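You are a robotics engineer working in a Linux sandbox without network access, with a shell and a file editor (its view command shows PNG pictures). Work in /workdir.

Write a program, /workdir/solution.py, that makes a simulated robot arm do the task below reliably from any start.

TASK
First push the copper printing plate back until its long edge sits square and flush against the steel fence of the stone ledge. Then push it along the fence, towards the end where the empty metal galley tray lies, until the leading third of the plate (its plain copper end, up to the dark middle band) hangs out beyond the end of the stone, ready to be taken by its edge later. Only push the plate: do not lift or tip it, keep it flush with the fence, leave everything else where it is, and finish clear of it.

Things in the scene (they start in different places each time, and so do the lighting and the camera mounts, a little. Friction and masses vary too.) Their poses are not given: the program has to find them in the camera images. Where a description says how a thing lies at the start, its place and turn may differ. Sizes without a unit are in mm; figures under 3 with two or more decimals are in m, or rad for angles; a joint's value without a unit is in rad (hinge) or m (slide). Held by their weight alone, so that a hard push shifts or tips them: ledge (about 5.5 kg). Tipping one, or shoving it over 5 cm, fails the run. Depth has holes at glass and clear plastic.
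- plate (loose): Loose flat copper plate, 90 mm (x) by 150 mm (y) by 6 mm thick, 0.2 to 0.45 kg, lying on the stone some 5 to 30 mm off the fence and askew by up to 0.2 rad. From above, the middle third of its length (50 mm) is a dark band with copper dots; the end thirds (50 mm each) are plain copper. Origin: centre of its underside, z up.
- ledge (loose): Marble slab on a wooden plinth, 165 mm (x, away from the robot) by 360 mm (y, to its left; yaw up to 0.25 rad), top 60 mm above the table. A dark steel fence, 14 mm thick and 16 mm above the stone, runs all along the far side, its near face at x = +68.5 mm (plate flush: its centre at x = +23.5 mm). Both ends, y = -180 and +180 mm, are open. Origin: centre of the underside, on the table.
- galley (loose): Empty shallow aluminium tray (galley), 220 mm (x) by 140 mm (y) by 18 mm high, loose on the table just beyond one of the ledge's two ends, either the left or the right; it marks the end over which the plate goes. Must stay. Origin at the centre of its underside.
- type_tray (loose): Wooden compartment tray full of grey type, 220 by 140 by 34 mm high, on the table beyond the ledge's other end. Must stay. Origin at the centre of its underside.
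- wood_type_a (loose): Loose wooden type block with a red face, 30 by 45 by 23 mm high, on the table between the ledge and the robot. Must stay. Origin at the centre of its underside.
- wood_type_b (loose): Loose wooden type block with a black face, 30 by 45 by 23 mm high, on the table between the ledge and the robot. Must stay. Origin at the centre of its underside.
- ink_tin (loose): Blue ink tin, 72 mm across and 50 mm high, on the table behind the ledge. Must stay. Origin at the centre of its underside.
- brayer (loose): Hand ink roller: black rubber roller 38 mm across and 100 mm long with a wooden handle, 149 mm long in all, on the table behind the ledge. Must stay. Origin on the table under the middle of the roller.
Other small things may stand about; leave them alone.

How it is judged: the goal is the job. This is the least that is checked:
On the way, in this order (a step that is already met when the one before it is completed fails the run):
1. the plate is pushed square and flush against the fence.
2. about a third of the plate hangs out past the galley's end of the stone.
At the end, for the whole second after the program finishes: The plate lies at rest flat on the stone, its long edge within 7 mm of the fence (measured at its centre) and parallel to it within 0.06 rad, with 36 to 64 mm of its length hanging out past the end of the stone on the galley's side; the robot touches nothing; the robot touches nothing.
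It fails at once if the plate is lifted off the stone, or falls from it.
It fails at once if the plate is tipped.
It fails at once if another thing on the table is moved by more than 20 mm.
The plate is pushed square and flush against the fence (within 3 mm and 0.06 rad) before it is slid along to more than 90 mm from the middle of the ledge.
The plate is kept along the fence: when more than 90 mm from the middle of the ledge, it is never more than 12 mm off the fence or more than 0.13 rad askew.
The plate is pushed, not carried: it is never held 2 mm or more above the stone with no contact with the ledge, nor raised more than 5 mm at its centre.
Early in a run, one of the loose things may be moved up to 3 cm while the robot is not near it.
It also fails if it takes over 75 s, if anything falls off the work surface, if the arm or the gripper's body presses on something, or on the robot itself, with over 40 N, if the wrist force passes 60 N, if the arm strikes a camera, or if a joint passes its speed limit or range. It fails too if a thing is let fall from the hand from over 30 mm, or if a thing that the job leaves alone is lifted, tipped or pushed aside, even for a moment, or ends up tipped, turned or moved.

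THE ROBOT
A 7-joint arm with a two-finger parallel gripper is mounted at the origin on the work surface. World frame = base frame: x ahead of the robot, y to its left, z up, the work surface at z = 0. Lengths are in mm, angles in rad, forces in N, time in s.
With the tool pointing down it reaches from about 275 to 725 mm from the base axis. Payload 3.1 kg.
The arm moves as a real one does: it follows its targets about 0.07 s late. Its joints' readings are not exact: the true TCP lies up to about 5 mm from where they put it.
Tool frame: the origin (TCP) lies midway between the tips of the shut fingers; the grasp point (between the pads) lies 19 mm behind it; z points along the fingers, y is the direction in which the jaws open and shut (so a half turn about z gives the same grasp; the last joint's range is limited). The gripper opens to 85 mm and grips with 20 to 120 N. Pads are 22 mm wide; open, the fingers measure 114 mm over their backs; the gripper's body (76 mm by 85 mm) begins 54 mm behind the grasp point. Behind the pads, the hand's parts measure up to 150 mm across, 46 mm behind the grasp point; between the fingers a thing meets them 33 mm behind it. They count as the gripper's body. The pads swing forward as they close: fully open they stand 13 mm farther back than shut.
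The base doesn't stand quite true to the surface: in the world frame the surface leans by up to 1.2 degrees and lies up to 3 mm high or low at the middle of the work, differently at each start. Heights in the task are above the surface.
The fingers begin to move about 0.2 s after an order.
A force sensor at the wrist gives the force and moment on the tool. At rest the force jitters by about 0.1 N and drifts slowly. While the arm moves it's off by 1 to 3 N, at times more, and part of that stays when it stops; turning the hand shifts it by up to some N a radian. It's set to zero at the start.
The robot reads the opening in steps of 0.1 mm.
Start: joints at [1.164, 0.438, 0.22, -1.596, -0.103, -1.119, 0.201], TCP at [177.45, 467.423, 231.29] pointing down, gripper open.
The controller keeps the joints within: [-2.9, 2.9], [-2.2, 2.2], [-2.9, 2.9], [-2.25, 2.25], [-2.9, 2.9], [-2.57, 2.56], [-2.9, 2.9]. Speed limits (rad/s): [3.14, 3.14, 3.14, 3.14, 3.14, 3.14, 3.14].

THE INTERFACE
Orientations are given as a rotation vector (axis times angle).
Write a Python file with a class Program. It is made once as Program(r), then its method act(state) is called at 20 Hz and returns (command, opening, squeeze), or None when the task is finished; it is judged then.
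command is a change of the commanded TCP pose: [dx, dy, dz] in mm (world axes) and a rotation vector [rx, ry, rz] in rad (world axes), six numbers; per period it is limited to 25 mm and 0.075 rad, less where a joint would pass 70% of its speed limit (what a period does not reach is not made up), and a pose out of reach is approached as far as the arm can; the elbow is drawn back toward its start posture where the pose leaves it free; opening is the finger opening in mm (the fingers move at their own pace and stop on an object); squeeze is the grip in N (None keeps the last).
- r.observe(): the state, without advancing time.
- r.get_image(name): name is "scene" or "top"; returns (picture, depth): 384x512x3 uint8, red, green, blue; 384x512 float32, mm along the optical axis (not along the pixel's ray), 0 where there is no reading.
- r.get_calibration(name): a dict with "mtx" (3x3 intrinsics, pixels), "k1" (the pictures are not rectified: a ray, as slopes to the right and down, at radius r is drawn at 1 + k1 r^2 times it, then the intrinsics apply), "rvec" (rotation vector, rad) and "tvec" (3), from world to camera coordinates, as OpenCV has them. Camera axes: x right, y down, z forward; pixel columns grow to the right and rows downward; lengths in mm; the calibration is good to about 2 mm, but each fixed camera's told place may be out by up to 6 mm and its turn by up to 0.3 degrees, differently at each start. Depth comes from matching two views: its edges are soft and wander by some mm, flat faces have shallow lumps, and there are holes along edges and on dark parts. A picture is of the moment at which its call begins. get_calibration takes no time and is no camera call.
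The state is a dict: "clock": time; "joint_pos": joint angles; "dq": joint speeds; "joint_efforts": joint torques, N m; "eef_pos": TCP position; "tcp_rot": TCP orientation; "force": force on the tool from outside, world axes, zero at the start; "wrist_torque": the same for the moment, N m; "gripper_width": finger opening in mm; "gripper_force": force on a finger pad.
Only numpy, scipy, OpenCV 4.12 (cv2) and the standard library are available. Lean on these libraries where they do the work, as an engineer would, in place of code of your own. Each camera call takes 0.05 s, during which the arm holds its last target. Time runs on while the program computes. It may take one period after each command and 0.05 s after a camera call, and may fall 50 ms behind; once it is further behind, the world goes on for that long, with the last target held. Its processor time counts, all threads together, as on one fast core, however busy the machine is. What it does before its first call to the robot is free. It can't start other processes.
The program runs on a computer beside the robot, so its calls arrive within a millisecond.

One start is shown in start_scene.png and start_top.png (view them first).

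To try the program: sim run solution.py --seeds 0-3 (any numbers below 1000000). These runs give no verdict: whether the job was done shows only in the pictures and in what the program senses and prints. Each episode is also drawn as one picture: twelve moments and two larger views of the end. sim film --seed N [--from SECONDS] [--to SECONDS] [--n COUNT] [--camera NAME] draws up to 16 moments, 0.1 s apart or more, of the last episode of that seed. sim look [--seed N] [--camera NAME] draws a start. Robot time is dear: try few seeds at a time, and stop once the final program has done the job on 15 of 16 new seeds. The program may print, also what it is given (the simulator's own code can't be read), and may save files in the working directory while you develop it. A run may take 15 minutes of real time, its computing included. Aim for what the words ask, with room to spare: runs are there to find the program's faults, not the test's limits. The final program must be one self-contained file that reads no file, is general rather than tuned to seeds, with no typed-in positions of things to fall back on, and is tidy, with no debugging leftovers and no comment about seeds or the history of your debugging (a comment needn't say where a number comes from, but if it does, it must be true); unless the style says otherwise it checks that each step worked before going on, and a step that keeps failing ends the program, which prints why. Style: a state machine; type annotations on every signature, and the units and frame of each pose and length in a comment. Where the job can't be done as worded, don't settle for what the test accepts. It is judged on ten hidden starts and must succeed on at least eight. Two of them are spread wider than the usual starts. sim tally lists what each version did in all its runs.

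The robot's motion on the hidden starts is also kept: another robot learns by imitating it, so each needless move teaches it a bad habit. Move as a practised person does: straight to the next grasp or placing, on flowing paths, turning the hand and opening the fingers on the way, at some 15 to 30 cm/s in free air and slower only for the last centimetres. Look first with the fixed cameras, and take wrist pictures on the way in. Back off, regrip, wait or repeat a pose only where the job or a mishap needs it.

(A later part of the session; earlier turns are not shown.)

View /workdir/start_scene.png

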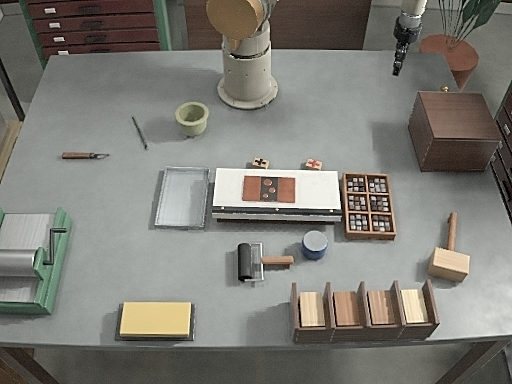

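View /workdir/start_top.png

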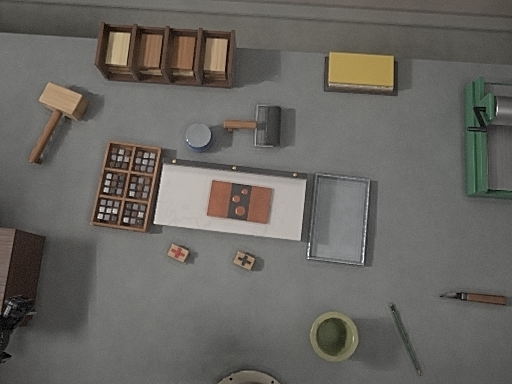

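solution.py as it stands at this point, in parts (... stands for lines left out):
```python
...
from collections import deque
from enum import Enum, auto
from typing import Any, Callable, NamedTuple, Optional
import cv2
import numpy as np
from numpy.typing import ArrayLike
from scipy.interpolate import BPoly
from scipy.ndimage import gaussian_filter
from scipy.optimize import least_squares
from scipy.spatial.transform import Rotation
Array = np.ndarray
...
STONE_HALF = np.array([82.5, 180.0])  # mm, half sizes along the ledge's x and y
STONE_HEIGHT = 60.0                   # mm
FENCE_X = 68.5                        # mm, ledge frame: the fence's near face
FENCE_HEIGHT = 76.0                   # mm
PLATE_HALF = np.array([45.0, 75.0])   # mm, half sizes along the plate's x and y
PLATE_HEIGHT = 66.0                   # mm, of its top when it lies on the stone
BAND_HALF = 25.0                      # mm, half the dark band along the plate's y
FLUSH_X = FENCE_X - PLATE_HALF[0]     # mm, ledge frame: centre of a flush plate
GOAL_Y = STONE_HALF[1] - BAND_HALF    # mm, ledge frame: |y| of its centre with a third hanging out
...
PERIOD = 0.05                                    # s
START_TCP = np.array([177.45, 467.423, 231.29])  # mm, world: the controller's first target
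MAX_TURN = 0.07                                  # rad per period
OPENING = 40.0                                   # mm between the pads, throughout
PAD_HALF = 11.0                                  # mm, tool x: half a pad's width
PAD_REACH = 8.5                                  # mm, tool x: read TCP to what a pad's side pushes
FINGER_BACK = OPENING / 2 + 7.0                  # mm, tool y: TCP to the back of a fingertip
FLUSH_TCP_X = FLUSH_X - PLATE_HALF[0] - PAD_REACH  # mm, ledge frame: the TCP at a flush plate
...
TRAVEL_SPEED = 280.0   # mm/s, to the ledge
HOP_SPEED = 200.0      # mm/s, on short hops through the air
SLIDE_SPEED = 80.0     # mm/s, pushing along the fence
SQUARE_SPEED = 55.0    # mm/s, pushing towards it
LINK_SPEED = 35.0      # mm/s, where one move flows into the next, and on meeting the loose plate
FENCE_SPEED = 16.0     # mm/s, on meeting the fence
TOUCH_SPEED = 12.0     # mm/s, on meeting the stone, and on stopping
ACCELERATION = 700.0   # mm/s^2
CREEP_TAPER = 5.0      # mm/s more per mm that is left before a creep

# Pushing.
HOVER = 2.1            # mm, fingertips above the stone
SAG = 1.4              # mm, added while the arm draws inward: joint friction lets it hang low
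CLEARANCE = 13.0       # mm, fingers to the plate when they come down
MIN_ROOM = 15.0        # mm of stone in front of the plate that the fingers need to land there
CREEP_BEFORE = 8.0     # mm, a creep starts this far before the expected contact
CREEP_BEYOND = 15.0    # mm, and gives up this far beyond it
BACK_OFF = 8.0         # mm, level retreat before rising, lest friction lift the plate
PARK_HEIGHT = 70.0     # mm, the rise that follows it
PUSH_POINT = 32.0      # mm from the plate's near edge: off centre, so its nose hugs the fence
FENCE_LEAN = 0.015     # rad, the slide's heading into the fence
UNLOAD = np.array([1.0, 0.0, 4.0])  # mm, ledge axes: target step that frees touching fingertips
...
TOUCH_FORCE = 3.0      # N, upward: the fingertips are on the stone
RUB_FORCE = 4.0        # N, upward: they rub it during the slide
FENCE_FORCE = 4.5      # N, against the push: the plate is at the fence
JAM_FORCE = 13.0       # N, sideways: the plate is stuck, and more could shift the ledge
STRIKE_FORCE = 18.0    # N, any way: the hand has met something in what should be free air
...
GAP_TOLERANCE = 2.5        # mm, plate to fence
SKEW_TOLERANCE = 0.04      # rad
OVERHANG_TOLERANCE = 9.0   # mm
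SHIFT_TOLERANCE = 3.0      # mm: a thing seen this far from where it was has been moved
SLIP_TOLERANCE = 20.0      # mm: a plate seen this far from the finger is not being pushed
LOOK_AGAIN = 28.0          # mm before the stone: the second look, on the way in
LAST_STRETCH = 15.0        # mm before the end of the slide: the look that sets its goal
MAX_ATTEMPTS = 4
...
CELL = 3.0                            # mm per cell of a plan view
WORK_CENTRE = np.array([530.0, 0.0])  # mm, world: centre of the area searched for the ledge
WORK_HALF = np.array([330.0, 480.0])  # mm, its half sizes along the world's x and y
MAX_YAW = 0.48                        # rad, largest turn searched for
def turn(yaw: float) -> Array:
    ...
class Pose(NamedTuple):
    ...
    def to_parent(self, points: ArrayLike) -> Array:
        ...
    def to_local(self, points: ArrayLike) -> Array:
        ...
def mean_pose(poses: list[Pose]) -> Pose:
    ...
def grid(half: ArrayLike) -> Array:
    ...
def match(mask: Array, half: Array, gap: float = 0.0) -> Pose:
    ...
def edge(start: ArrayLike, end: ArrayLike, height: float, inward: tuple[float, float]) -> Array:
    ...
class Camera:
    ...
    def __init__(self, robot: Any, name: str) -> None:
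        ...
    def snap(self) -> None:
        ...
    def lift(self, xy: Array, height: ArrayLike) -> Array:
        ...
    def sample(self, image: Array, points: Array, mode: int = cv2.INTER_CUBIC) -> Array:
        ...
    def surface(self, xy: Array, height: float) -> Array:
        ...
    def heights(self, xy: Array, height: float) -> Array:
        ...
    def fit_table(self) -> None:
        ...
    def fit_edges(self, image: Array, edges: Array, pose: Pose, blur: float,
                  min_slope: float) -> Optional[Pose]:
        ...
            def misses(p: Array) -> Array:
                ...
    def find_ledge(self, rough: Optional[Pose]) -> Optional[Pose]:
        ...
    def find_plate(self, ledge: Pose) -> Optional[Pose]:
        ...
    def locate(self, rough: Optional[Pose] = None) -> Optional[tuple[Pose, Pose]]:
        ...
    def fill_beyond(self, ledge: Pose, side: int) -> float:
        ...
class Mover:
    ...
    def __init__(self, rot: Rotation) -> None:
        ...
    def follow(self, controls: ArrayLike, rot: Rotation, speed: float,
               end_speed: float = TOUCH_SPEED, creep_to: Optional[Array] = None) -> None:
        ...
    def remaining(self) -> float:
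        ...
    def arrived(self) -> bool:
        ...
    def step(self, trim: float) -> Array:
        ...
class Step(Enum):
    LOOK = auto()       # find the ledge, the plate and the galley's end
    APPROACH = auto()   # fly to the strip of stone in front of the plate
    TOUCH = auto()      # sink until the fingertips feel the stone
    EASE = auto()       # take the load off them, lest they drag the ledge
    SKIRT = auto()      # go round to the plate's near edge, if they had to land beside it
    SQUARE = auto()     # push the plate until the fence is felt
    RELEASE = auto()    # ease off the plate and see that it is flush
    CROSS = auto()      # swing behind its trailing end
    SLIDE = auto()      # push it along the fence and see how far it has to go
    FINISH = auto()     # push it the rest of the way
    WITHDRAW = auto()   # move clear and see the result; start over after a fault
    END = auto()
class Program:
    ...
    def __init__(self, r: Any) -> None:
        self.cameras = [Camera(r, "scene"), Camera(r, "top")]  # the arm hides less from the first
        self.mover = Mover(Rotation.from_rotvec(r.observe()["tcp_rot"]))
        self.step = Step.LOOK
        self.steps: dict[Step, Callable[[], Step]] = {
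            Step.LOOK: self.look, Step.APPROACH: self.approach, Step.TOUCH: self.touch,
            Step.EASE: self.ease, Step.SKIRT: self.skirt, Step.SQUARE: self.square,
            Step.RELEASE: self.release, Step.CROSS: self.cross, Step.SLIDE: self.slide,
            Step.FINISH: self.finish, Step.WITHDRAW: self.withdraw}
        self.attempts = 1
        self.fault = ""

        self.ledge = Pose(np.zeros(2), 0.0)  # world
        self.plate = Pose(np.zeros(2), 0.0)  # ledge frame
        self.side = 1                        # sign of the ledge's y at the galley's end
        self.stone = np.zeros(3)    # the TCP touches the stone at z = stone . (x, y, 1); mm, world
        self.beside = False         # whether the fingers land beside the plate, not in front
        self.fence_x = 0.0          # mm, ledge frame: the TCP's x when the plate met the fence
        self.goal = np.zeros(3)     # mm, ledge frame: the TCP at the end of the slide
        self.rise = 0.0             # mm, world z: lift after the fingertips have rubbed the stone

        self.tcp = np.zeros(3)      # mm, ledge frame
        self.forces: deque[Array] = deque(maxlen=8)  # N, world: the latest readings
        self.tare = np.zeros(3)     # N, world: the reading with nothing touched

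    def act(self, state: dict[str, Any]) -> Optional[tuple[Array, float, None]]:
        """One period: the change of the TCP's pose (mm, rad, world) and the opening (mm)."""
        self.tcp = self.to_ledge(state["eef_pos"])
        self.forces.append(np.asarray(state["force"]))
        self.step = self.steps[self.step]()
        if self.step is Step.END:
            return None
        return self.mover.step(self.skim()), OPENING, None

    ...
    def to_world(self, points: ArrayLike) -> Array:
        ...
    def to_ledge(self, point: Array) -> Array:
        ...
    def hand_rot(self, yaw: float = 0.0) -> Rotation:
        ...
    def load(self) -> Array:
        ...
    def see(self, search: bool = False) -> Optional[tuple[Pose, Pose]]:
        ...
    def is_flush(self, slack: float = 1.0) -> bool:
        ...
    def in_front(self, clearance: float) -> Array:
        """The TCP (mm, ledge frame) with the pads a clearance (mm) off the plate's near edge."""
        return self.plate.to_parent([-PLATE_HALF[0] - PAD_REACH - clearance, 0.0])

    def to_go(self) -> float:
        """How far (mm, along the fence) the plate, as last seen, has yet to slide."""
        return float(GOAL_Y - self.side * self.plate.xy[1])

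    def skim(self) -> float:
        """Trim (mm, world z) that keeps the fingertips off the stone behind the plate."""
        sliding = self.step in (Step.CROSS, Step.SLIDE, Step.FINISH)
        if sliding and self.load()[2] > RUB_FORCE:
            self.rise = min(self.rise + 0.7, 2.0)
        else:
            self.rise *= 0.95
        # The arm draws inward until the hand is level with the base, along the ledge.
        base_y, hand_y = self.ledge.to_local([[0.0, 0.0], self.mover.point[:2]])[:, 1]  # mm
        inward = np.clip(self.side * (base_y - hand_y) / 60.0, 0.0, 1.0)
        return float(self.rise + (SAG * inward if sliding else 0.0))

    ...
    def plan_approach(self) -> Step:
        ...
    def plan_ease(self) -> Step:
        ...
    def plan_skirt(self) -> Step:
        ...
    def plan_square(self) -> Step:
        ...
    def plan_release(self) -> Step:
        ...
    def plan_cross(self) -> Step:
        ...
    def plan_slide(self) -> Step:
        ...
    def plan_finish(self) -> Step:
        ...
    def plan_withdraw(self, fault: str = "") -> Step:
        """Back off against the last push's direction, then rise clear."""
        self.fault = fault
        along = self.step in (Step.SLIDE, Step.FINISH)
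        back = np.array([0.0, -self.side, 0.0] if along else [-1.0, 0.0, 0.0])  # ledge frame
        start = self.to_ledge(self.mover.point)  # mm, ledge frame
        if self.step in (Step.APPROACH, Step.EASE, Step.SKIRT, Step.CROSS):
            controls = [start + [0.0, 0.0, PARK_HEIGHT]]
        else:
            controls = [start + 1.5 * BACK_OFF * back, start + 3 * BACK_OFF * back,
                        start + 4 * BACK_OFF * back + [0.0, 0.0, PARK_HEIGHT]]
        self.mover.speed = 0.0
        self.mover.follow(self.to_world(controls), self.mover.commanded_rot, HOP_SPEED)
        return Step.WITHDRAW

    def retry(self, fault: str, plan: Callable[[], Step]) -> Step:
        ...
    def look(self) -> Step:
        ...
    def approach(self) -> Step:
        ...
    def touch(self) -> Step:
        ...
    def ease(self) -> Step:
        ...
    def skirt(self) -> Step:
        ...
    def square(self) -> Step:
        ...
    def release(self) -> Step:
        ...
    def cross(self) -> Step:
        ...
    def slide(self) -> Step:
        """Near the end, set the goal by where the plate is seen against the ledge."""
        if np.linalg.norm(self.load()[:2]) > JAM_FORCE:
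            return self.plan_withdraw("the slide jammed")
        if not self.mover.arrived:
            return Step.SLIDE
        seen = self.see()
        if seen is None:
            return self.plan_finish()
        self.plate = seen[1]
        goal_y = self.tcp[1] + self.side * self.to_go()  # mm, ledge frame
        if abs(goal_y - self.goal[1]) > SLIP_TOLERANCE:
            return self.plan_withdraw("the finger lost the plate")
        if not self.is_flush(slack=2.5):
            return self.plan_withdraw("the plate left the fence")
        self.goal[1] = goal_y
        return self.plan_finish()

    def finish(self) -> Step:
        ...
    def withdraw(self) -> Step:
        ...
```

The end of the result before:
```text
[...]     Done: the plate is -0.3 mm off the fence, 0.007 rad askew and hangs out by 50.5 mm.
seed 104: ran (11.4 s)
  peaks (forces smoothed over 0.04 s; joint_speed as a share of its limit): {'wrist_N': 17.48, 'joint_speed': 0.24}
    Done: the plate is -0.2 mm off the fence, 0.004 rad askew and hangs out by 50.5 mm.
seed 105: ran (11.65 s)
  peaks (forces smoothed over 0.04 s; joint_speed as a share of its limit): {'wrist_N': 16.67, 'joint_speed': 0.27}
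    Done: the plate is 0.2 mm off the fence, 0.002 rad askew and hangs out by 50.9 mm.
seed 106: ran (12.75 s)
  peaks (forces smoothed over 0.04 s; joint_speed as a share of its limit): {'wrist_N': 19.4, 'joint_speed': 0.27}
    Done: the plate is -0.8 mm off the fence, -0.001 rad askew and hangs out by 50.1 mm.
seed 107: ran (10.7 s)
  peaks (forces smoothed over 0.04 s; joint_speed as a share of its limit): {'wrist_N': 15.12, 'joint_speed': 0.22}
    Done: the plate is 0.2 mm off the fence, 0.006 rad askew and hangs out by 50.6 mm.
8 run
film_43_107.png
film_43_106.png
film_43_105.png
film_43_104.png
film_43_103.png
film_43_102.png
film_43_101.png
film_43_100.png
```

```bash
cd /workdir; sim run solution.py --seeds 108-115 | grep -v -e drawn -e printed: | cut -c1-200; cat > ends.py <<'E'
import cv2,glob,numpy as np
t=[]
for s in range(100,116):
    im=cv2.imread(sorted(glob.glob(f'pics/film_*_{s}.png'))[-1]); a=im[675+130:675+330,600+90:600+490].copy()
    a=cv2.resize(a,None,fx=1.2,fy=1.2,interpolation=cv2.INTER_CUBIC); cv2.putText(a,str(s),(4,18),0,.6,(0,255,255),2); t.append(a)
cv2.imwrite('x.png',np.vstack([np.hstack(t[i:i+4]) for i in range(0,16,4)]))
E
python3 ends.py; sim film --seed 103 --from 2 --to 10.4 --n 16 --camera scene; sim tally
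```

View /workdir/x.png

```text
seed 108: ran (19.0 s)
  peaks (forces smoothed over 0.04 s; joint_speed as a share of its limit): {'wrist_N': 25.35, 'joint_speed': 0.26}
    Trying again: the fingers met something behind the plate.
    Done: the plate is -0.2 mm off the fence, 0.008 rad askew and hangs out by 49.2 mm.
seed 109: ran (12.25 s)
  peaks (forces smoothed over 0.04 s; joint_speed as a share of its limit): {'wrist_N': 12.48, 'joint_speed': 0.25}
    Done: the plate is 0.4 mm off the fence, 0.019 rad askew and hangs out by 49.7 mm.
seed 110: ran (11.4 s)
  peaks (forces smoothed over 0.04 s; joint_speed as a share of its limit): {'wrist_N': 10.27, 'joint_speed': 0.26}
    Done: the plate is 0.2 mm off the fence, -0.000 rad askew and hangs out by 49.4 mm.
seed 111: ran (10.95 s)
  peaks (forces smoothed over 0.04 s; joint_speed as a share of its limit): {'wrist_N': 10.37, 'joint_speed': 0.24}
    Done: the plate is 0.4 mm off the fence, 0.014 rad askew and hangs out by 49.2 mm.
seed 112: ran (10.95 s)
  peaks (forces smoothed over 0.04 s; joint_speed as a share of its limit): {'wrist_N': 10.68, 'joint_speed': 0.19}
    Done: the plate is 0.2 mm off the fence, 0.004 rad askew and hangs out by 51.8 mm.
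seed 113: ran (11.4 s)
  peaks (forces smoothed over 0.04 s; joint_speed as a share of its limit): {'wrist_N': 12.35, 'joint_speed': 0.23}
    Done: the plate is -0.1 mm off the fence, 0.005 rad askew and hangs out by 50.3 mm.
seed 114: ran (19.4 s)
  peaks (forces smoothed over 0.04 s; joint_speed as a share of its limit): {'wrist_N': 47.95, 'joint_speed': 0.25}
    Trying again: the push jammed short of the fence.
    Trying again: the push jammed short of the fence.
    Trying again: the push jammed short of the fence.
    Giving up after 4 attempts: the push jammed short of the fence.
seed 115: ran (11.45 s)
  peaks (forces smoothed over 0.04 s; joint_speed as a share of its limit): {'wrist_N': 24.27, 'joint_speed': 0.26}
    Done: the plate is -0.7 mm off the fence, 0.008 rad askew and hangs out by 50.5 mm.
8 run
picture: /workdir/pics/part_0_103.png
version 1, probe.py: 8 runs, on seeds 0-7; peak wrist force 0 N, highest fall 0 mm, largest shift of a thing to be left alone 0 mm
version 2, exp1.py: 1 runs, on seeds 0; peak wrist force 36 N, highest fall 0 mm, largest shift of a thing to be left alone 0 mm
version 3, dev.py: 2 runs, on seeds 0-1; peak wrist force 27 N, highest fall 0 mm, largest shift of a thing to be left alone 0 mm
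version 4, dev.py: 4 runs, on seeds 0-3; peak wrist force 24 N, highest fall 0 mm, largest shift of a thing to be left alone 0 mm
version 5, dev.py: 10 runs, on seeds 4-13; peak wrist force 36 N, highest fall 0 mm, largest shift of a thing to be left alone 0 mm
version 6, dev.py: 3 runs, on seeds 5,8,11; peak wrist force 20 N, highest fall 0 mm, largest shift of a thing to be left alone 0 mm
version 7, dev.py: 7 runs, on seeds 0-6; peak wrist force 26 N, highest fall 0 mm, largest shift of a thing to be left alone 0 mm
version 8, solution.py as it stands: 16 runs, on seeds 100-115; peak wrist force 48 N, highest fall 0 mm, largest shift of a thing to be left alone 0 mm
```

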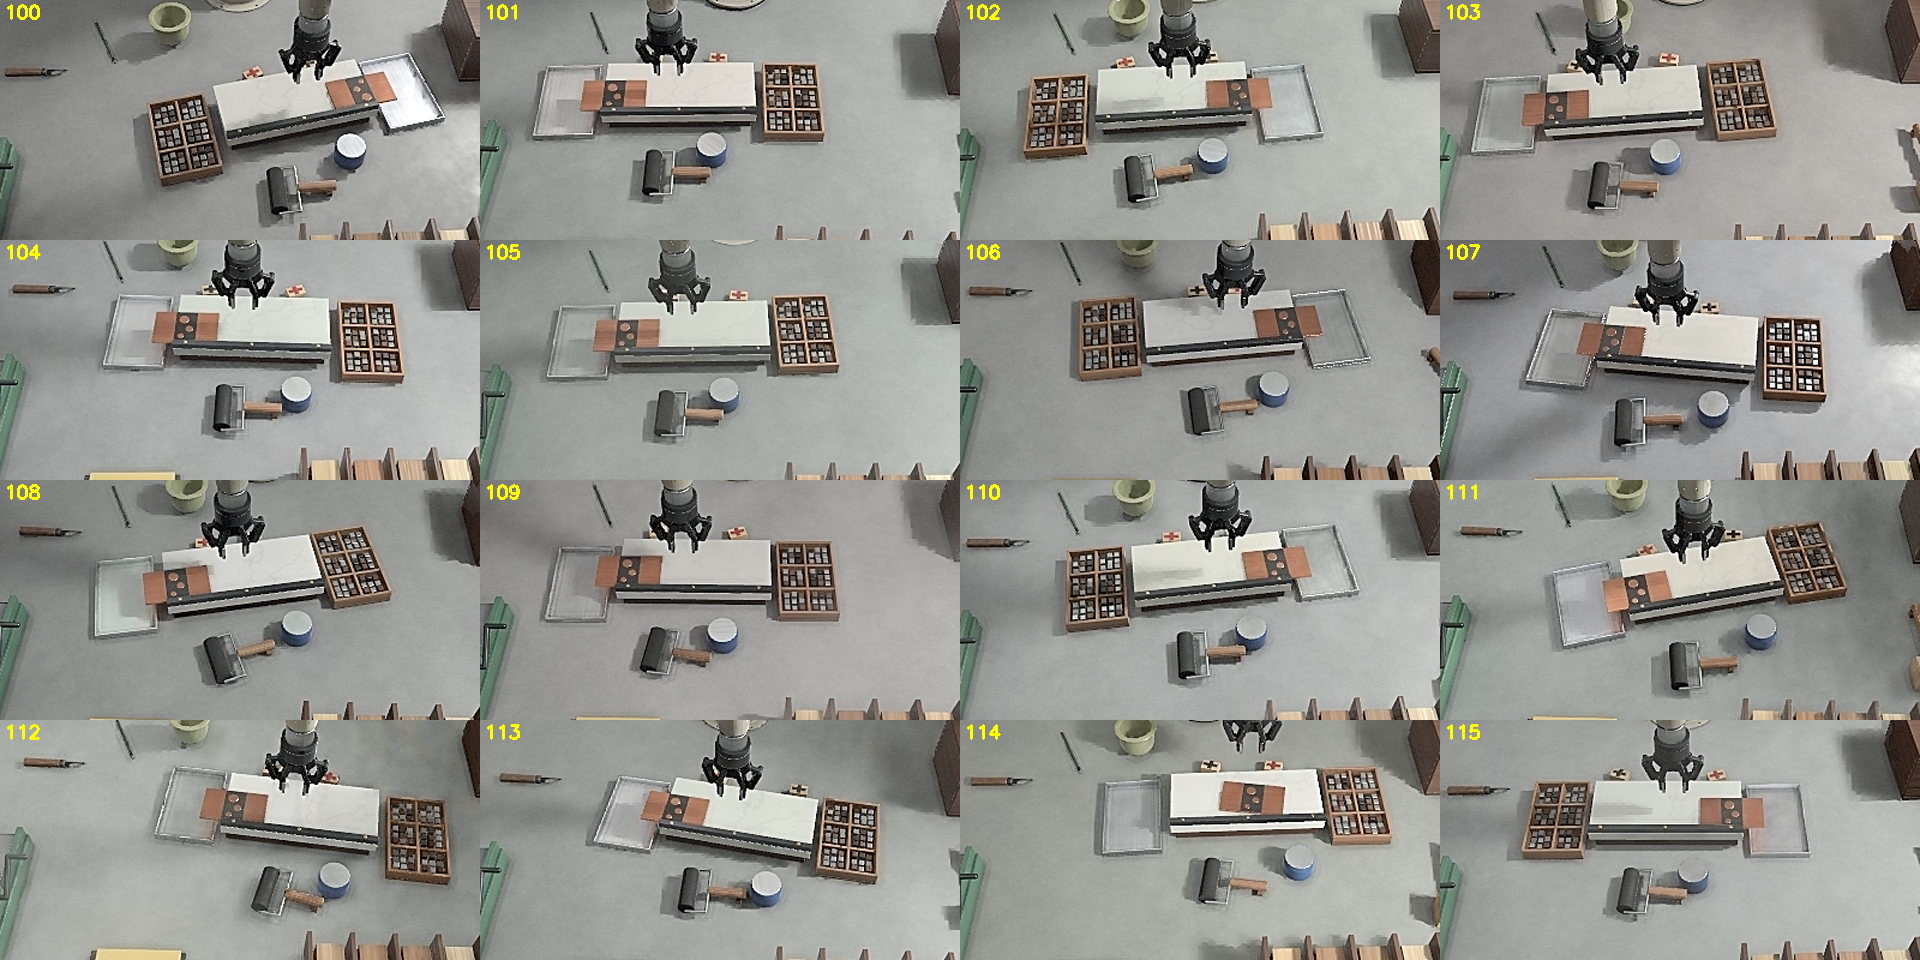

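```bash
cd /workdir; python3 mkdev.py; sim run dev.py --seeds 108,114 | grep -v -e drawn -e printed: | cut -c1-200 | tee o.txt; A=$(grep ' id ' o.txt | awk '{print $2}' | head -1); B=$(grep ' id ' o.txt | awk '{print $2}' | tail -1); python3 - <<E
import pickle,numpy as np
np.set_printoptions(precision=1,suppress=True,floatmode='fixed',linewidth=200)
for id,nb in (('$A',26),('$B',22)):
    d=pickle.load(open(f'runs/{id}.pkl','rb')); L=d['log']; print(id,L[0]['ledge'],L[0]['plate'],L[0]['side'],[t*[1000,1000,1] for t in d['tables']],d['bias'])
    print([ (l['step'],round(l['stone'][2]-L[0]['stone'][2],1)) for l in L if l['step']=='EASE' and l['prev']=='TOUCH'])
    W=[i for i,l in enumerate(L) if l['step']=='WITHDRAW' and l['prev'] not in('WITHDRAW','FINISH')][:2]
    for i in W:
      print()
      for l in L[i-nb:i+5]: print('%.2f %-8s'%(l['t'],l['step']),'ref',l['ref'],'tcp',l['tcp'],'F',l['load'],'rise %.1f'%l['rise'],'tau',l['st']['joint_efforts'][[0,1,3]])
E
```

```text
seed 108: ran (19.0 s)
  peaks (forces smoothed over 0.04 s; joint_speed as a share of its limit): {'wrist_N': 25.35, 'joint_speed': 0.26}
    Trying again: the fingers met something behind the plate.
    Done: the plate is -0.2 mm off the fence, 0.008 rad askew and hangs out by 49.2 mm.
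    id 14718
seed 114: ran (19.4 s)
  peaks (forces smoothed over 0.04 s; joint_speed as a share of its limit): {'wrist_N': 47.95, 'joint_speed': 0.25}
    Trying again: the push jammed short of the fence.
    Trying again: the push jammed short of the fence.
    Trying again: the push jammed short of the fence.
    Giving up after 4 attempts: the push jammed short of the fence.
    id 3025
2 run
14718 (array([460.9, -31.6]), 0.195487908229591) (array([-2.0, 10.3]), 0.023152343860631502) -1 [array([13.3,  6.6, -4.3]), array([13.7,  6.9, -6.6])] [array([-3.6,  2.0, -0.0]), array([ 3.6, -2.0,  0.0])]
[('EASE', np.float64(-0.7)), ('EASE', np.float64(-0.2))]

6.05 CROSS    ref [-29.2  37.7  23.4] tcp [-31.4  16.0  14.0] F [-0.3 -0.8  0.0] rise 0.0 tau [ 48.8 -92.4   4.8]
6.10 CROSS    ref [-26.4  46.9  25.8] tcp [-30.6  23.7  19.0] F [-0.1 -0.1  0.0] rise 0.0 tau [ 37.1 -76.3   8.7]
6.15 CROSS    ref [-23.0  56.2  27.5] tcp [-28.6  33.0  23.1] F [ 0.5 -1.4 -0.1] rise 0.0 tau [ 26.6 -68.4  20.1]
6.20 CROSS    ref [-19.3  65.4  28.7] tcp [-28.0  43.6  25.3] F [-1.2  0.1 -0.3] rise 0.0 tau [ 18.6 -69.3  28.8]
6.25 CROSS    ref [-15.1  74.4  29.3] tcp [-26.0  53.6  26.8] F [ 0.0  0.6 -1.7] rise 0.0 tau [ 16.3 -75.0  29.5]
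6.30 CROSS    ref [-10.7  83.4  29.4] tcp [-22.4  62.6  28.2] F [ 0.5  1.0 -0.2] rise 0.0 tau [ 16.5 -64.0  26.8]
6.35 CROSS    ref [-6.1 92.2 28.9] tcp [-17.8  71.1  29.8] F [-0.1  0.6 -0.6] rise 0.0 tau [ 16.9 -33.8  25.8]
6.40 CROSS    ref [ -1.2 100.9  27.7] tcp [-12.5  79.2  31.8] F [ 0.7 -1.1  0.0] rise 0.0 tau [ 16.6 -17.7  25.5]
6.45 CROSS    ref [  3.9 109.2  25.5] tcp [-7.2 87.8 32.4] F [ 1.2 -0.3 -0.1] rise 0.0 tau [ 16.3 -14.8  24.8]
6.50 CROSS    ref [  8.9 116.8  22.3] tcp [-2.2 96.7 31.5] F [ 1.1  0.2 -0.3] rise 0.0 tau [ 15.3 -18.8  25.3]
6.55 CROSS    ref [ 12.9 122.2  18.5] tcp [  3.1 105.3  29.7] F [1.2 0.1 0.6] rise 0.0 tau [ 12.5 -19.9  24.3]
6.60 CROSS    ref [ 15.9 125.6  14.5] tcp [  8.3 113.4  26.7] F [0.7 1.2 0.0] rise 0.0 tau [  5.6 -28.2  20.5]
6.65 CROSS    ref [ 17.9 127.4  10.6] tcp [ 12.4 120.2  22.9] F [1.5 2.1 1.3] rise 0.0 tau [  1.7 -35.6  17.4]
6.70 CROSS    ref [ 19.1 127.8   7.1] tcp [ 14.3 124.4  18.5] F [-0.5 -0.4  0.7] rise 0.0 tau [  1.7 -41.4  16.8]
6.75 CROSS    ref [ 19.7 127.2   4.3] tcp [ 16.1 126.6  13.7] F [ 1.1  0.9 -1.0] rise 0.0 tau [  4.3 -49.8  17.6]
6.80 CROSS    ref [ 19.9 125.8   2.5] tcp [ 17.6 127.2   9.3] F [ 1.0 -0.1 -0.5] rise 0.0 tau [ -7.3 -57.4  18.6]
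6.85 CROSS    ref [ 20.0 124.1   2.1] tcp [ 18.0 127.3   5.6] F [ 0.9 -0.1 -0.6] rise 0.0 tau [-22.2 -62.1  18.9]
6.90 CROSS    ref [ 20.0 122.4   2.1] tcp [ 18.4 127.8   3.1] F [ 0.8  1.0 -1.1] rise 0.0 tau [-26.4 -65.5  16.3]
6.95 CROSS    ref [ 20.0 120.6   2.1] tcp [ 19.3 126.5   2.2] F [-0.1  0.8 -0.3] rise 0.0 tau [-23.4 -60.5  13.7]
7.00 CROSS    ref [ 20.0 118.9   2.1] tcp [ 20.0 124.2   2.4] F [-0.4 -0.0  0.6] rise 0.0 tau [-18.6 -62.7  11.0]
7.05 CROSS    ref [ 20.0 117.1   2.1] tcp [ 20.6 121.9   2.4] F [-0.5  0.2 -0.1] rise 0.0 tau [-17.5 -67.3   7.7]
7.10 CROSS    ref [ 20.0 115.4   2.1] tcp [ 20.7 119.8   2.1] F [ 0.1 -0.1 -0.6] rise 0.0 tau [-16.6 -72.2   4.1]
7.15 CROSS    ref [ 20.0 113.6   2.1] tcp [ 21.3 117.9   2.2] F [0.3 0.8 0.8] rise 0.0 tau [-16.3 -77.8   2.4]
7.20 CROSS    ref [ 20.0 111.9   2.1] tcp [ 21.1 116.0   1.8] F [0.1 0.6 0.4] rise 0.0 tau [-17.0 -83.5   2.7]
7.25 CROSS    ref [ 20.0 110.1   2.1] tcp [ 20.4 114.1   1.3] F [ 0.4  0.2 -0.2] rise 0.0 tau [-16.9 -89.9   4.2]
7.30 CROSS    ref [ 20.0 108.4   2.1] tcp [ 20.1 112.8   1.1] F [-1.3  7.3  7.3] rise 0.7 tau [-17.0 -96.8   4.3]
7.35 WITHDRAW ref [ 20.0 108.4   3.8] tcp [ 20.1 112.5   1.0] F [-2.0 11.7 13.6] rise 0.7 tau [-21.8 -99.7   3.2]
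7.40 WITHDRAW ref [ 20.0 108.4   7.3] tcp [ 20.3 111.2   1.2] F [ 0.4  3.1 -0.3] rise 0.6 tau [ -16.4 -105.3    3.7]
7.45 WITHDRAW ref [ 20.0 108.4  12.6] tcp [ 20.3 108.1   2.0] F [ 0.0 -0.5 -0.8] rise 0.6 tau [  -8.6 -123.8    6.4]
7.50 WITHDRAW ref [ 20.0 108.4  19.6] tcp [ 20.4 107.5   4.8] F [ 0.9 -0.4  0.3] rise 0.6 tau [  -9.8 -131.9   10.8]
7.55 WITHDRAW ref [ 20.0 108.4  28.3] tcp [ 18.5 107.9   9.3] F [-0.4  0.6  0.9] rise 0.5 tau [ -16.5 -130.0   19.8]
3025 (array([424.2,  97.2]), 0.00868172603047438) (array([-1.4, 15.9]), -0.2717919173730926) -1 [array([ 8.7, -8.7, -1.4]), array([  8.1, -15.5,  -7.8])] [array([1.5, 7.1, 0.0]), array([-1.5, -7.1, -0.0])]
[('EASE', np.float64(-2.1)), ('EASE', np.float64(-2.0)), ('EASE', np.float64(-2.1)), ('EASE', np.float64(-2.1))]

2.65 TOUCH    ref [-65.4  33.8   4.9] tcp [-65.3  34.2   6.5] F [0.4 0.3 0.0] rise 0.0 tau [-15.5 -35.1   1.5]
2.70 TOUCH    ref [-65.4  33.8   4.3] tcp [-65.3  34.2   5.8] F [-0.1  0.1 -0.0] rise 0.0 tau [-15.5 -35.4   1.5]
2.75 TOUCH    ref [-65.4  33.8   3.7] tcp [-65.4  34.1   5.2] F [ 0.2  0.1 -0.1] rise 0.0 tau [-15.4 -35.7   1.5]
2.80 TOUCH    ref [-65.4  33.8   3.1] tcp [-65.4  34.0   4.5] F [ 0.2  0.2 -0.3] rise 0.0 tau [-15.4 -35.8   1.4]
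2.85 TOUCH    ref [-65.4  33.8   2.5] tcp [-65.4  34.0   3.9] F [-0.1  0.5 -0.1] rise 0.0 tau [-15.4 -35.9   1.4]
2.90 TOUCH    ref [-65.4  33.8   1.9] tcp [-65.4  33.9   3.2] F [-0.5  0.4 -0.0] rise 0.0 tau [-15.4 -35.9   1.3]
2.95 TOUCH    ref [-65.4  33.8   1.3] tcp [-65.4  33.9   2.6] F [-0.5 -0.1  0.0] rise 0.0 tau [-15.4 -35.9   1.3]
3.00 TOUCH    ref [-65.4  33.8   0.7] tcp [-65.4  33.9   2.0] F [-0.0 -0.1 -0.0] rise 0.0 tau [-15.4 -35.9   1.3]
3.05 TOUCH    ref [-65.4  33.8   0.1] tcp [-65.4  33.9   1.4] F [0.1 0.0 0.0] rise 0.0 tau [-15.4 -36.0   1.2]
3.10 TOUCH    ref [-65.4  33.8  -0.5] tcp [-65.4  33.8   0.8] F [0.0 0.1 0.1] rise 0.0 tau [-15.4 -36.0   1.2]
3.15 TOUCH    ref [-65.4  33.8  -1.1] tcp [-65.4  33.8   0.2] F [ 0.0 -0.0  0.3] rise 0.0 tau [-15.4 -36.0   1.1]
3.20 TOUCH    ref [-65.4  33.8  -1.7] tcp [-65.4  33.8  -0.4] F [-0.0 -0.0  0.0] rise 0.0 tau [-15.4 -36.1   1.1]
3.25 TOUCH    ref [-65.4  33.8  -2.3] tcp [-65.4  33.8  -1.0] F [ 0.4  0.2 -0.2] rise 0.0 tau [-15.4 -36.1   1.1]
3.30 TOUCH    ref [-65.4  33.8  -2.9] tcp [-65.4  33.8  -1.6] F [ 0.4 -0.3 -0.1] rise 0.0 tau [-15.4 -36.2   1.0]
3.35 EASE     ref [-64.2  33.8   4.6] tcp [-65.4  33.8   0.0] F [-2.4  0.9 14.8] rise 0.0 tau [-15.5 -35.9   0.8]
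3.40 EASE     ref [-64.1  33.8   5.2] tcp [-65.3  33.8  -0.0] F [-3.5  1.6 17.6] rise 0.0 tau [-15.1 -92.8   9.2]
3.45 SQUARE   ref [-62.1  32.5   2.1] tcp [-65.6  33.6   0.3] F [ 2.1  1.1 -0.7] rise 0.0 tau [-16.5 -94.5  17.1]
3.50 SQUARE   ref [-59.9  30.9   2.1] tcp [-66.8  32.2   1.4] F [-1.4 -0.5  1.2] rise 0.0 tau [-33.8 -59.2  20.4]
3.55 SQUARE   ref [-57.6  29.4   2.1] tcp [-65.5  31.7   1.3] F [0.2 1.2 1.1] rise 0.0 tau [-37.0 -46.6  22.4]
3.60 SQUARE   ref [-55.3  27.8   2.1] tcp [-63.6  30.1   0.6] F [-2.1 -0.2  0.1] rise 0.0 tau [-27.6 -66.9  18.8]
3.65 SQUARE   ref [-53.1  26.3   2.1] tcp [-59.9  28.9   0.6] F [0.3 0.5 0.1] rise 0.0 tau [-22.6 -87.0  16.1]
3.70 SQUARE   ref [-50.8  24.7   2.1] tcp [-58.1  27.9  -0.1] F [-12.9  12.7  35.7] rise 0.0 tau [-21.7 -95.2  14.4]
3.75 WITHDRAW ref [-52.5  24.7   2.1] tcp [-57.1  27.6  -0.1] F [-18.0  15.3  33.8] rise 0.0 tau [-28.9 -82.3  10.8]
3.80 WITHDRAW ref [-56.0  24.7   2.3] tcp [-55.7  27.0  -0.1] F [-20.6  12.4  36.2] rise 0.0 tau [  4.4 -75.5   0.7]
3.85 WITHDRAW ref [-61.1  24.7   3.8] tcp [-53.7  25.9   0.1] F [-12.4  14.6  20.7] rise 0.0 tau [ 11.7 -89.5  -9.0]
3.90 WITHDRAW ref [-65.2  24.7   6.8] tcp [-54.5  25.7   0.3] F [0.5 1.7 0.7] rise 0.0 tau [  29.6 -109.2  -12.4]
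3.95 WITHDRAW ref [-69.0  24.7  12.1] tcp [-58.4  23.5   0.7] F [ 0.5 -1.0 -1.2] rise 0.0 tau [  33.2 -123.1   -3.9]

7.20 SKIRT    ref [-75.5 -39.7  27.2] tcp [-71.2 -63.1  29.0] F [-0.7 -1.0  0.6] rise 0.0 tau [ 21.9 -69.2   5.5]
7.25 SKIRT    ref [-76.8 -29.9  26.3] tcp [-73.2 -53.0  28.9] F [ 1.2 -0.6  0.2] rise 0.0 tau [ 21.6 -49.9   5.1]
7.30 SKIRT    ref [-77.8 -20.0  25.0] tcp [-74.3 -42.7  29.3] F [0.7 0.5 0.3] rise 0.0 tau [ 21.3 -21.1   7.8]
7.35 SKIRT    ref [-78.4 -10.2  23.4] tcp [-75.6 -32.7  29.3] F [1.1 1.6 0.0] rise 0.0 tau [19.7 -9.1 16.9]
7.40 SKIRT    ref [-78.6  -0.5  21.2] tcp [-78.3 -23.4  28.1] F [-0.5  0.7 -0.2] rise 0.0 tau [ 18.7 -10.2  25.1]
7.45 SKIRT    ref [-78.4   9.1  18.5] tcp [-80.1 -14.0  26.4] F [ 0.4  0.1 -0.8] rise 0.0 tau [ 18.3 -14.0  26.2]
7.50 SKIRT    ref [-77.6  18.2  14.9] tcp [-80.3  -4.2  24.4] F [ 0.0 -0.5 -0.4] rise 0.0 tau [ 16.6 -14.0  23.9]
7.55 SKIRT    ref [-76.5  25.1  11.2] tcp [-79.8   5.4  21.9] F [-0.4  0.1  0.2] rise 0.0 tau [ 13.1 -13.1  22.4]
7.60 SKIRT    ref [-75.0  29.8   7.6] tcp [-78.9  14.3  18.9] F [0.7 0.4 0.9] rise 0.0 tau [  2.7 -19.6  19.9]
7.65 SKIRT    ref [-73.2  32.3   4.4] tcp [-77.6  21.5  15.3] F [-0.2  1.0 -0.1] rise 0.0 tau [ -4.4 -25.3  18.4]
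7.70 SKIRT    ref [-71.4  33.0   2.5] tcp [-75.9  27.0  11.4] F [ 0.2 -0.2  1.0] rise 0.0 tau [ -5.4 -32.4  17.8]
7.75 SKIRT    ref [-70.0  33.1   2.1] tcp [-74.2  30.7   7.3] F [ 0.2  0.8 -0.1] rise 0.0 tau [ -1.9 -48.7  16.5]
7.80 SQUARE   ref [-67.6  31.7   2.1] tcp [-72.7  32.1   4.1] F [ 0.9 -0.5 -0.6] rise 0.0 tau [-18.7 -63.2  16.1]
7.85 SQUARE   ref [-65.2  30.4   2.1] tcp [-72.0  33.2   2.4] F [-0.4 -0.1 -0.8] rise 0.0 tau [-31.3 -60.0  18.8]
7.90 SQUARE   ref [-62.8  29.0   2.1] tcp [-69.8  33.7   2.1] F [-0.6  0.3 -0.5] rise 0.0 tau [-34.8 -47.1  19.2]
7.95 SQUARE   ref [-60.4  27.7   2.1] tcp [-66.4  32.2   2.4] F [ 0.3 -0.2  0.2] rise 0.0 tau [-26.0 -49.6  17.8]
8.00 SQUARE   ref [-58.0  26.4   2.1] tcp [-62.8  30.6   2.3] F [ 0.7 -0.6 -0.3] rise 0.0 tau [-20.6 -59.3  17.0]
8.05 SQUARE   ref [-55.6  25.0   2.1] tcp [-60.4  28.8   1.9] F [ 0.5 -1.2  0.2] rise 0.0 tau [-19.3 -70.9  17.1]
8.10 SQUARE   ref [-53.2  23.7   2.1] tcp [-58.6  27.0   1.3] F [ 0.5 -0.4  0.8] rise 0.0 tau [-18.8 -83.0  18.4]
8.15 SQUARE   ref [-50.8  22.3   2.1] tcp [-56.7  25.3   0.6] F [-0.1 -0.9  0.3] rise 0.0 tau [-18.5 -94.3  19.1]
8.20 SQUARE   ref [-48.4  21.0   2.1] tcp [-55.0  23.8   0.1] F [-4.4  5.8 11.9] rise 0.0 tau [-17.4 -94.1  19.7]
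8.25 SQUARE   ref [-46.0  19.6   2.1] tcp [-53.8  23.4   0.0] F [-8.4  7.2 12.6] rise 0.0 tau [-21.6 -85.5  20.5]
8.30 WITHDRAW ref [-47.8  19.6   2.1] tcp [-53.0  23.1  -0.1] F [-19.8  18.3  29.6] rise 0.0 tau [-22.5 -79.8  22.0]
8.35 WITHDRAW ref [-51.3  19.6   2.3] tcp [-50.6  21.8  -0.0] F [-12.5  11.8  18.0] rise 0.0 tau [  0.8 -84.2  15.0]
8.40 WITHDRAW ref [-56.3  19.6   3.8] tcp [-49.7  21.2   0.1] F [-6.3  5.7  6.7] rise 0.0 tau [  7.2 -96.0  -4.9]
8.45 WITHDRAW ref [-60.4  19.6   6.8] tcp [-49.0  20.7   0.6] F [ 2.8  1.3 -0.3] rise 0.0 tau [  33.7 -112.5  -13.8]
8.50 WITHDRAW ref [-64.3  19.6  12.1] tcp [-52.5  19.4   1.4] F [ 1.3 -1.0 -1.4] rise 0.0 tau [  34.2 -125.2   -7.5]
```

```bash
cd /workdir; python3 - <<'E'
s=open('solution.py').read()
def rep(a,b,n=1):
    global s
    assert s.count(a)==n,(s.count(a),a); s=s.replace(a,b)
rep("""HOVER = 2.1            # mm, fingertips above the stone
SAG = 1.4              # mm, added while the arm draws inward: joint friction lets it hang low
""","""HOVER = 3.5            # mm, fingertips above the stone
DUCK = 1.3             # mm, taken off that once the shoulder leans back
DUCK_RATE = 300.0      # mm of it per rad of the shoulder's travel
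HEIGHT_STEP = 0.7      # mm, correction when the fingertips prove too low or too high
""")
a=s.index("    def skim(self)"); b=s.index("    # Plans.")
s=s[:a]+'''    def skim(self, shoulder: float) -> float:
        """Trim (mm, world z) that keeps the fingertips off the stone yet below the plate's top.

        The shoulder (angle in rad) sticks whenever it reverses: the hand then sags for a moment
        if it was leaning forward, and rides high if it was leaning back. The trim leaves room
        for whichever can come next."""
        self.duck = float(np.clip(self.duck - DUCK_RATE * (shoulder - self.shoulder), 0.0, DUCK))
        self.shoulder = shoulder
        if self.step in (Step.CROSS, Step.SLIDE, Step.FINISH) and self.load()[2] > RUB_FORCE:
            self.rise = min(self.rise + HEIGHT_STEP, 3 * HEIGHT_STEP)
        else:
            self.rise *= 0.95
        if self.step in (Step.APPROACH, Step.TOUCH, Step.EASE):
            return 0.0
        return self.allowance + self.rise - self.duck

'''+s[b:]
rep("self.mover.step(self.skim())",'self.mover.step(self.skim(float(state["joint_pos"][1])))')
rep("""        self.rise = 0.0             # mm, world z: lift after the fingertips have rubbed the stone
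""","""        self.shoulder = 0.0         # rad: its last angle, growing as it leans forward
        self.duck = 0.0             # mm, world z: drop while it leans back
        self.rise = 0.0             # mm, world z: passing lift after the fingertips have rubbed
        self.allowance = 0.0        # mm, world z: lasting correction after a failed push
""")
rep("""        self.fault = fault
""","""        self.fault = fault
        if fault and self.load()[2] > RUB_FORCE:
            self.allowance += HEIGHT_STEP
""")
rep("""            return self.plan_withdraw("the finger lost the plate")""","""            self.allowance -= HEIGHT_STEP
            return self.plan_withdraw("the finger lost the plate")""")
open('solution.py','w').write(s)
E
sed -i 's/dip=0/dip=s.duck/' mkdev.py; python3 mkdev.py; sim run dev.py --seeds 114,108,0,1,4,7,13,103 | grep -v -e drawn -e printed: -e ' id '| cut -c1-200; python3 show.py -n 8; python3 show.py 3025 3.3 4.6
```

```text
seed 114: ran (15.8 s)
  peaks (forces smoothed over 0.04 s; joint_speed as a share of its limit): {'wrist_N': 39.05, 'joint_speed': 0.27}
    Trying again: the push jammed short of the fence.
    Done: the plate is 0.5 mm off the fence, 0.006 rad askew and hangs out by 50.2 mm.
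seed 108: ran (11.85 s)
  peaks (forces smoothed over 0.04 s; joint_speed as a share of its limit): {'wrist_N': 25.35, 'joint_speed': 0.26}
    Done: the plate is 0.1 mm off the fence, 0.007 rad askew and hangs out by 49.8 mm.
seed 0: ran (12.4 s, 0.05 s of it while the program computed)
  peaks (forces smoothed over 0.04 s; joint_speed as a share of its limit): {'wrist_N': 13.88, 'joint_speed': 0.18}
    Done: the plate is 0.7 mm off the fence, 0.010 rad askew and hangs out by 50.5 mm.
seed 1: ran (11.4 s)
  peaks (forces smoothed over 0.04 s; joint_speed as a share of its limit): {'wrist_N': 16.37, 'joint_speed': 0.22}
    Done: the plate is 0.0 mm off the fence, 0.005 rad askew and hangs out by 50.0 mm.
seed 4: ran (11.75 s)
  peaks (forces smoothed over 0.04 s; joint_speed as a share of its limit): {'wrist_N': 15.86, 'joint_speed': 0.22}
    Done: the plate is 0.7 mm off the fence, -0.004 rad askew and hangs out by 49.9 mm.
seed 7: ran (11.2 s)
  peaks (forces smoothed over 0.04 s; joint_speed as a share of its limit): {'wrist_N': 16.98, 'joint_speed': 0.19}
    Done: the plate is -0.8 mm off the fence, -0.008 rad askew and hangs out by 50.1 mm.
seed 13: ran (11.6 s)
  peaks (forces smoothed over 0.04 s; joint_speed as a share of its limit): {'wrist_N': 15.84, 'joint_speed': 0.26}
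    Done: the plate is -0.0 mm off the fence, 0.010 rad askew and hangs out by 49.2 mm.
seed 103: ran (11.8 s)
  peaks (forces smoothed over 0.04 s; joint_speed as a share of its limit): {'wrist_N': 23.95, 'joint_speed': 0.27}
    Done: the plate is -0.3 mm off the fence, 0.006 rad askew and hangs out by 50.5 mm.
8 run
14718 L [460.9 -31.6] 0.20 P [-2.0 10.3] 0.02 s-1 T 10.5 | dz -0.7 (sc-top 2.1) dx 7.3 dy -0.9 | Ftouch 29 Ffence 6 cross 3 slideFz 1.5 Fxy 2.3 wdFz 1.8| hsq 2.2..3.8 hsl 1.6..4.3 rise 0.0 cpu 58
      APPR:(-2.2 10.2 0.023; ledge moved 0.1) RELE:(23.9 9.9 -0.002; ledge moved 0.0) SLID:(24.0 -137.8 -0.000; ledge moved 0.5) WITH:(23.4 -154.8 0.007; ledge moved 0.5)
33509 L [470.3  76.5] -0.05 P [-16.1 -37.1] -0.14 s+1 T 10.1 | dz 4.9 (sc-top -2.0) dx 4.2 dy -3.3 | Ftouch 18 Ffence 7 cross 3 slideFz 1.2 Fxy 1.8 wdFz 1.8| hsq 2.3..4.0 hsl 1.9..4.2 rise 0.0 cpu 55
      APPR:(-15.5 -37.4 -0.135; ledge moved 0.1) RELE:(24.1 -32.0 -0.002; ledge moved 0.1) SLID:(24.0 138.1 0.012; ledge moved 0.5) WITH:(23.5 155.0 0.005; ledge moved 0.6)
9729 L [575.8  16.3] 0.11 P [-2.8 73.4] 0.12 s-1 T 11.1 | dz -3.0 (sc-top 5.9) dx 2.6 dy 1.2 | Ftouch 10 Ffence 8 cross 4 slideFz 1.5 Fxy 2.3 wdFz 1.1| hsq 3.0..4.1 hsl 1.9..4.6 rise 0.0 cpu 62
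      APPR:(-2.8 73.3 0.118; ledge moved 0.2) RELE:(23.6 68.6 0.000; ledge moved 0.1) SLID:(23.2 -133.0 -0.002; ledge moved 0.3) WITH:(22.8 -155.5 0.010; ledge moved 0.2)
3025 L [424.2  97.2] 0.01 P [-1.4 15.9] -0.27 s-1 T 14.4 | dz -2.1 (sc-top 7.3) dx 5.6 dy -2.9 | Ftouch 28 Ffence 6 cross 2 slideFz 0.9 Fxy 2.4 wdFz 39.7| hsq 0.0..5.0 hsl 2.8..3.2 rise 0.0 cpu 56
      APPR:(-1.2 15.4 -0.271; ledge moved 0.0) WITH:(1.6 15.0 -0.246; ledge moved 0.1) APPR:(1.5 15.0 -0.245; ledge moved 0.2) RELE:(24.4 18.3 -0.001; ledge moved 0.0) SLID:(23.5 -140.2 -0.005; ledge moved 0.6) WITH:(23.0 -155.2 0.006; ledge moved 0.3)
29543 L [534.0 -50.4] -0.16 P [-16.2  21.6] 0.09 s+1 T 10.4 | dz -0.7 (sc-top 7.6) dx 6.1 dy 2.6 | Ftouch 9 Ffence 7 cross 3 slideFz 1.2 Fxy 2.2 wdFz 1.8| hsq 2.5..4.3 hsl 2.0..4.5 rise 0.0 cpu 59
      APPR:(-16.3 21.6 0.094; ledge moved 0.1) RELE:(23.5 17.7 0.003; ledge moved 0.2) SLID:(23.3 133.9 0.004; ledge moved 0.4) WITH:(22.8 154.9 -0.004; ledge moved 0.4)
35138 L [469.7 143.6] 0.16 P [-10.1  18.8] 0.11 s+1 T 9.8 | dz -2.7 (sc-top 2.0) dx 4.2 dy 1.7 | Ftouch 19 Ffence 8 cross 3 slideFz 1.2 Fxy 2.0 wdFz 1.1| hsq 2.3..3.7 hsl 1.9..4.5 rise 0.0 cpu 57
      APPR:(-9.8 18.6 0.111; ledge moved 0.1) RELE:(23.6 13.8 -0.007; ledge moved 0.0) SLID:(23.3 135.0 -0.013; ledge moved 0.1) WITH:(24.3 155.1 -0.008; ledge moved 0.1)
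15732 L [442.0 -38.1] 0.12 P [-2.6 13.0] -0.02 s-1 T 10.2 | dz -2.9 (sc-top -3.3) dx -0.0 dy 1.9 | Ftouch 17 Ffence 6 cross 2 slideFz 1.1 Fxy 2.9 wdFz 1.8| hsq 2.4..3.8 hsl 1.8..4.2 rise 0.0 cpu 66
      APPR:(-2.5 12.9 -0.023; ledge moved 0.0) RELE:(24.0 12.7 0.003; ledge moved 0.2) SLID:(23.9 -132.2 -0.001; ledge moved 0.1) WITH:(23.5 -154.2 0.010; ledge moved 0.0)
14452 L [ 471.5 -134.8] 0.08 P [-0.0 -5.8] 0.10 s-1 T 10.4 | dz 0.5 (sc-top -4.1) dx 2.4 dy 3.4 | Ftouch 27 Ffence 8 cross 2 slideFz 1.2 Fxy 2.1 wdFz 1.6| hsq 1.8..3.6 hsl 2.9..5.3 rise 0.0 cpu 55
      APPR:(0.3 -5.7 0.097; ledge moved 0.1) RELE:(23.9 -4.5 0.001; ledge moved 0.0) SLID:(24.4 -131.9 -0.006; ledge moved 0.1) WITH:(23.8 -155.5 0.006; ledge moved 0.3)
3.30 TOUCH    ref [-65.4  33.8  -2.9] tcp [-65.4  33.8  -1.6] F [ 0.4 -0.3 -0.1] dip 0.0 rise 0.0 v 12
3.35 EASE     ref [-64.2  33.8   4.6] tcp [-65.4  33.8   0.0] F [-2.4  0.9 14.8] dip 0.0 rise 0.0 v 111
3.40 EASE     ref [-64.1  33.8   5.2] tcp [-65.3  33.8  -0.0] F [-3.5  1.6 17.6] dip 0.0 rise 0.0 v 12
3.45 SQUARE   ref [-62.1  32.5   3.5] tcp [-65.6  33.6   0.3] F [ 2.1  1.1 -0.7] dip 0.3 rise 0.0 v 61
3.50 SQUARE   ref [-59.9  30.9   3.5] tcp [-66.9  32.2   1.4] F [-1.2 -0.4  1.1] dip 1.2 rise 0.0 v 58
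3.55 SQUARE   ref [-57.6  29.4   3.5] tcp [-65.6  31.6   1.5] F [0.3 1.0 1.3] dip 1.2 rise 0.0 v 55
3.60 SQUARE   ref [-55.3  27.8   3.5] tcp [-63.5  30.1   0.8] F [-1.8 -0.1  0.0] dip 0.9 rise 0.0 v 55
3.65 SQUARE   ref [-53.1  26.3   3.5] tcp [-60.0  28.8   0.8] F [0.2 0.4 0.0] dip 1.2 rise 0.0 v 55
3.70 SQUARE   ref [-50.8  24.7   3.5] tcp [-58.1  27.6   0.0] F [-9.8 12.2 28.4] dip 1.3 rise 0.0 v 55
3.75 WITHDRAW ref [-52.5  24.7   3.5] tcp [-57.0  27.3   0.0] F [-14.2  10.6  23.4] dip 1.3 rise 0.0 v 38
3.80 WITHDRAW ref [-56.0  24.7   3.7] tcp [-55.6  26.6  -0.1] F [-25.3  20.2  39.7] dip 1.3 rise 0.0 v 70
3.85 WITHDRAW ref [-61.1  24.7   5.2] tcp [-52.6  25.3   0.5] F [ 3.2  1.2 -0.5] dip 1.3 rise 0.0 v 104
3.90 WITHDRAW ref [-65.2  24.7   8.2] tcp [-54.2  24.2   1.0] F [-0.3  0.5  0.5] dip 1.3 rise 0.0 v 102
3.95 WITHDRAW ref [-69.0  24.7  13.5] tcp [-58.5  23.6   1.6] F [ 0.4  0.7 -1.1] dip 1.3 rise 0.0 v 129
4.00 WITHDRAW ref [-72.5  24.7  21.0] tcp [-64.4  22.1   4.1] F [-0.8 -1.2 -1.6] dip 1.3 rise 0.0 v 164
4.05 WITHDRAW ref [-75.5  24.7  30.5] tcp [-68.1  22.5   8.9] F [-0.6  0.4 -2.2] dip 1.3 rise 0.0 v 200
4.10 WITHDRAW ref [-77.7  24.7  40.2] tcp [-71.6  22.9  16.2] F [ 0.5  0.5 -1.2] dip 1.3 rise 0.0 v 200
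4.15 WITHDRAW ref [-79.6  24.7  50.1] tcp [-74.8  23.2  25.4] F [ 1.4 -1.1 -0.8] dip 1.3 rise 0.0 v 200
4.20 WITHDRAW ref [-80.8  24.7  58.1] tcp [-77.0  23.8  35.7] F [ 1.7 -0.1 -0.2] dip 1.3 rise 0.0 v 162
4.25 WITHDRAW ref [-81.7  24.7  64.4] tcp [-80.4  23.6  45.5] F [ 1.7  0.1 -0.1] dip 1.3 rise 0.0 v 127
4.30 WITHDRAW ref [-82.3  24.7  69.0] tcp [-83.0  23.2  54.3] F [-0.9 -0.4  1.2] dip 1.3 rise 0.0 v 92
4.35 WITHDRAW ref [-82.6  24.7  71.8] tcp [-83.4  23.4  61.6] F [ 0.0 -0.2 -0.3] dip 1.3 rise 0.0 v 57
4.40 WITHDRAW ref [-82.7  24.7  72.8] tcp [-83.5  23.7  66.9] F [0.0 0.4 0.4] dip 1.3 rise 0.0 v 20
4.45 WITHDRAW ref [-82.8  24.7  73.5] tcp [-83.5  23.9  70.4] F [ 0.2 -0.1  0.9] dip 1.3 rise 0.0 v 14
4.50 APPROACH ref [-82.1  22.2  73.5] tcp [-83.5  24.1  72.0] F [0.8 0.3 0.5] dip 1.3 rise 0.0 v 54
4.60 APPROACH ref [-80.8  18.0  73.5] tcp [-83.8  24.0  72.3] F [0.3 0.0 0.0] dip 1.2 rise 0.0 v 88
```

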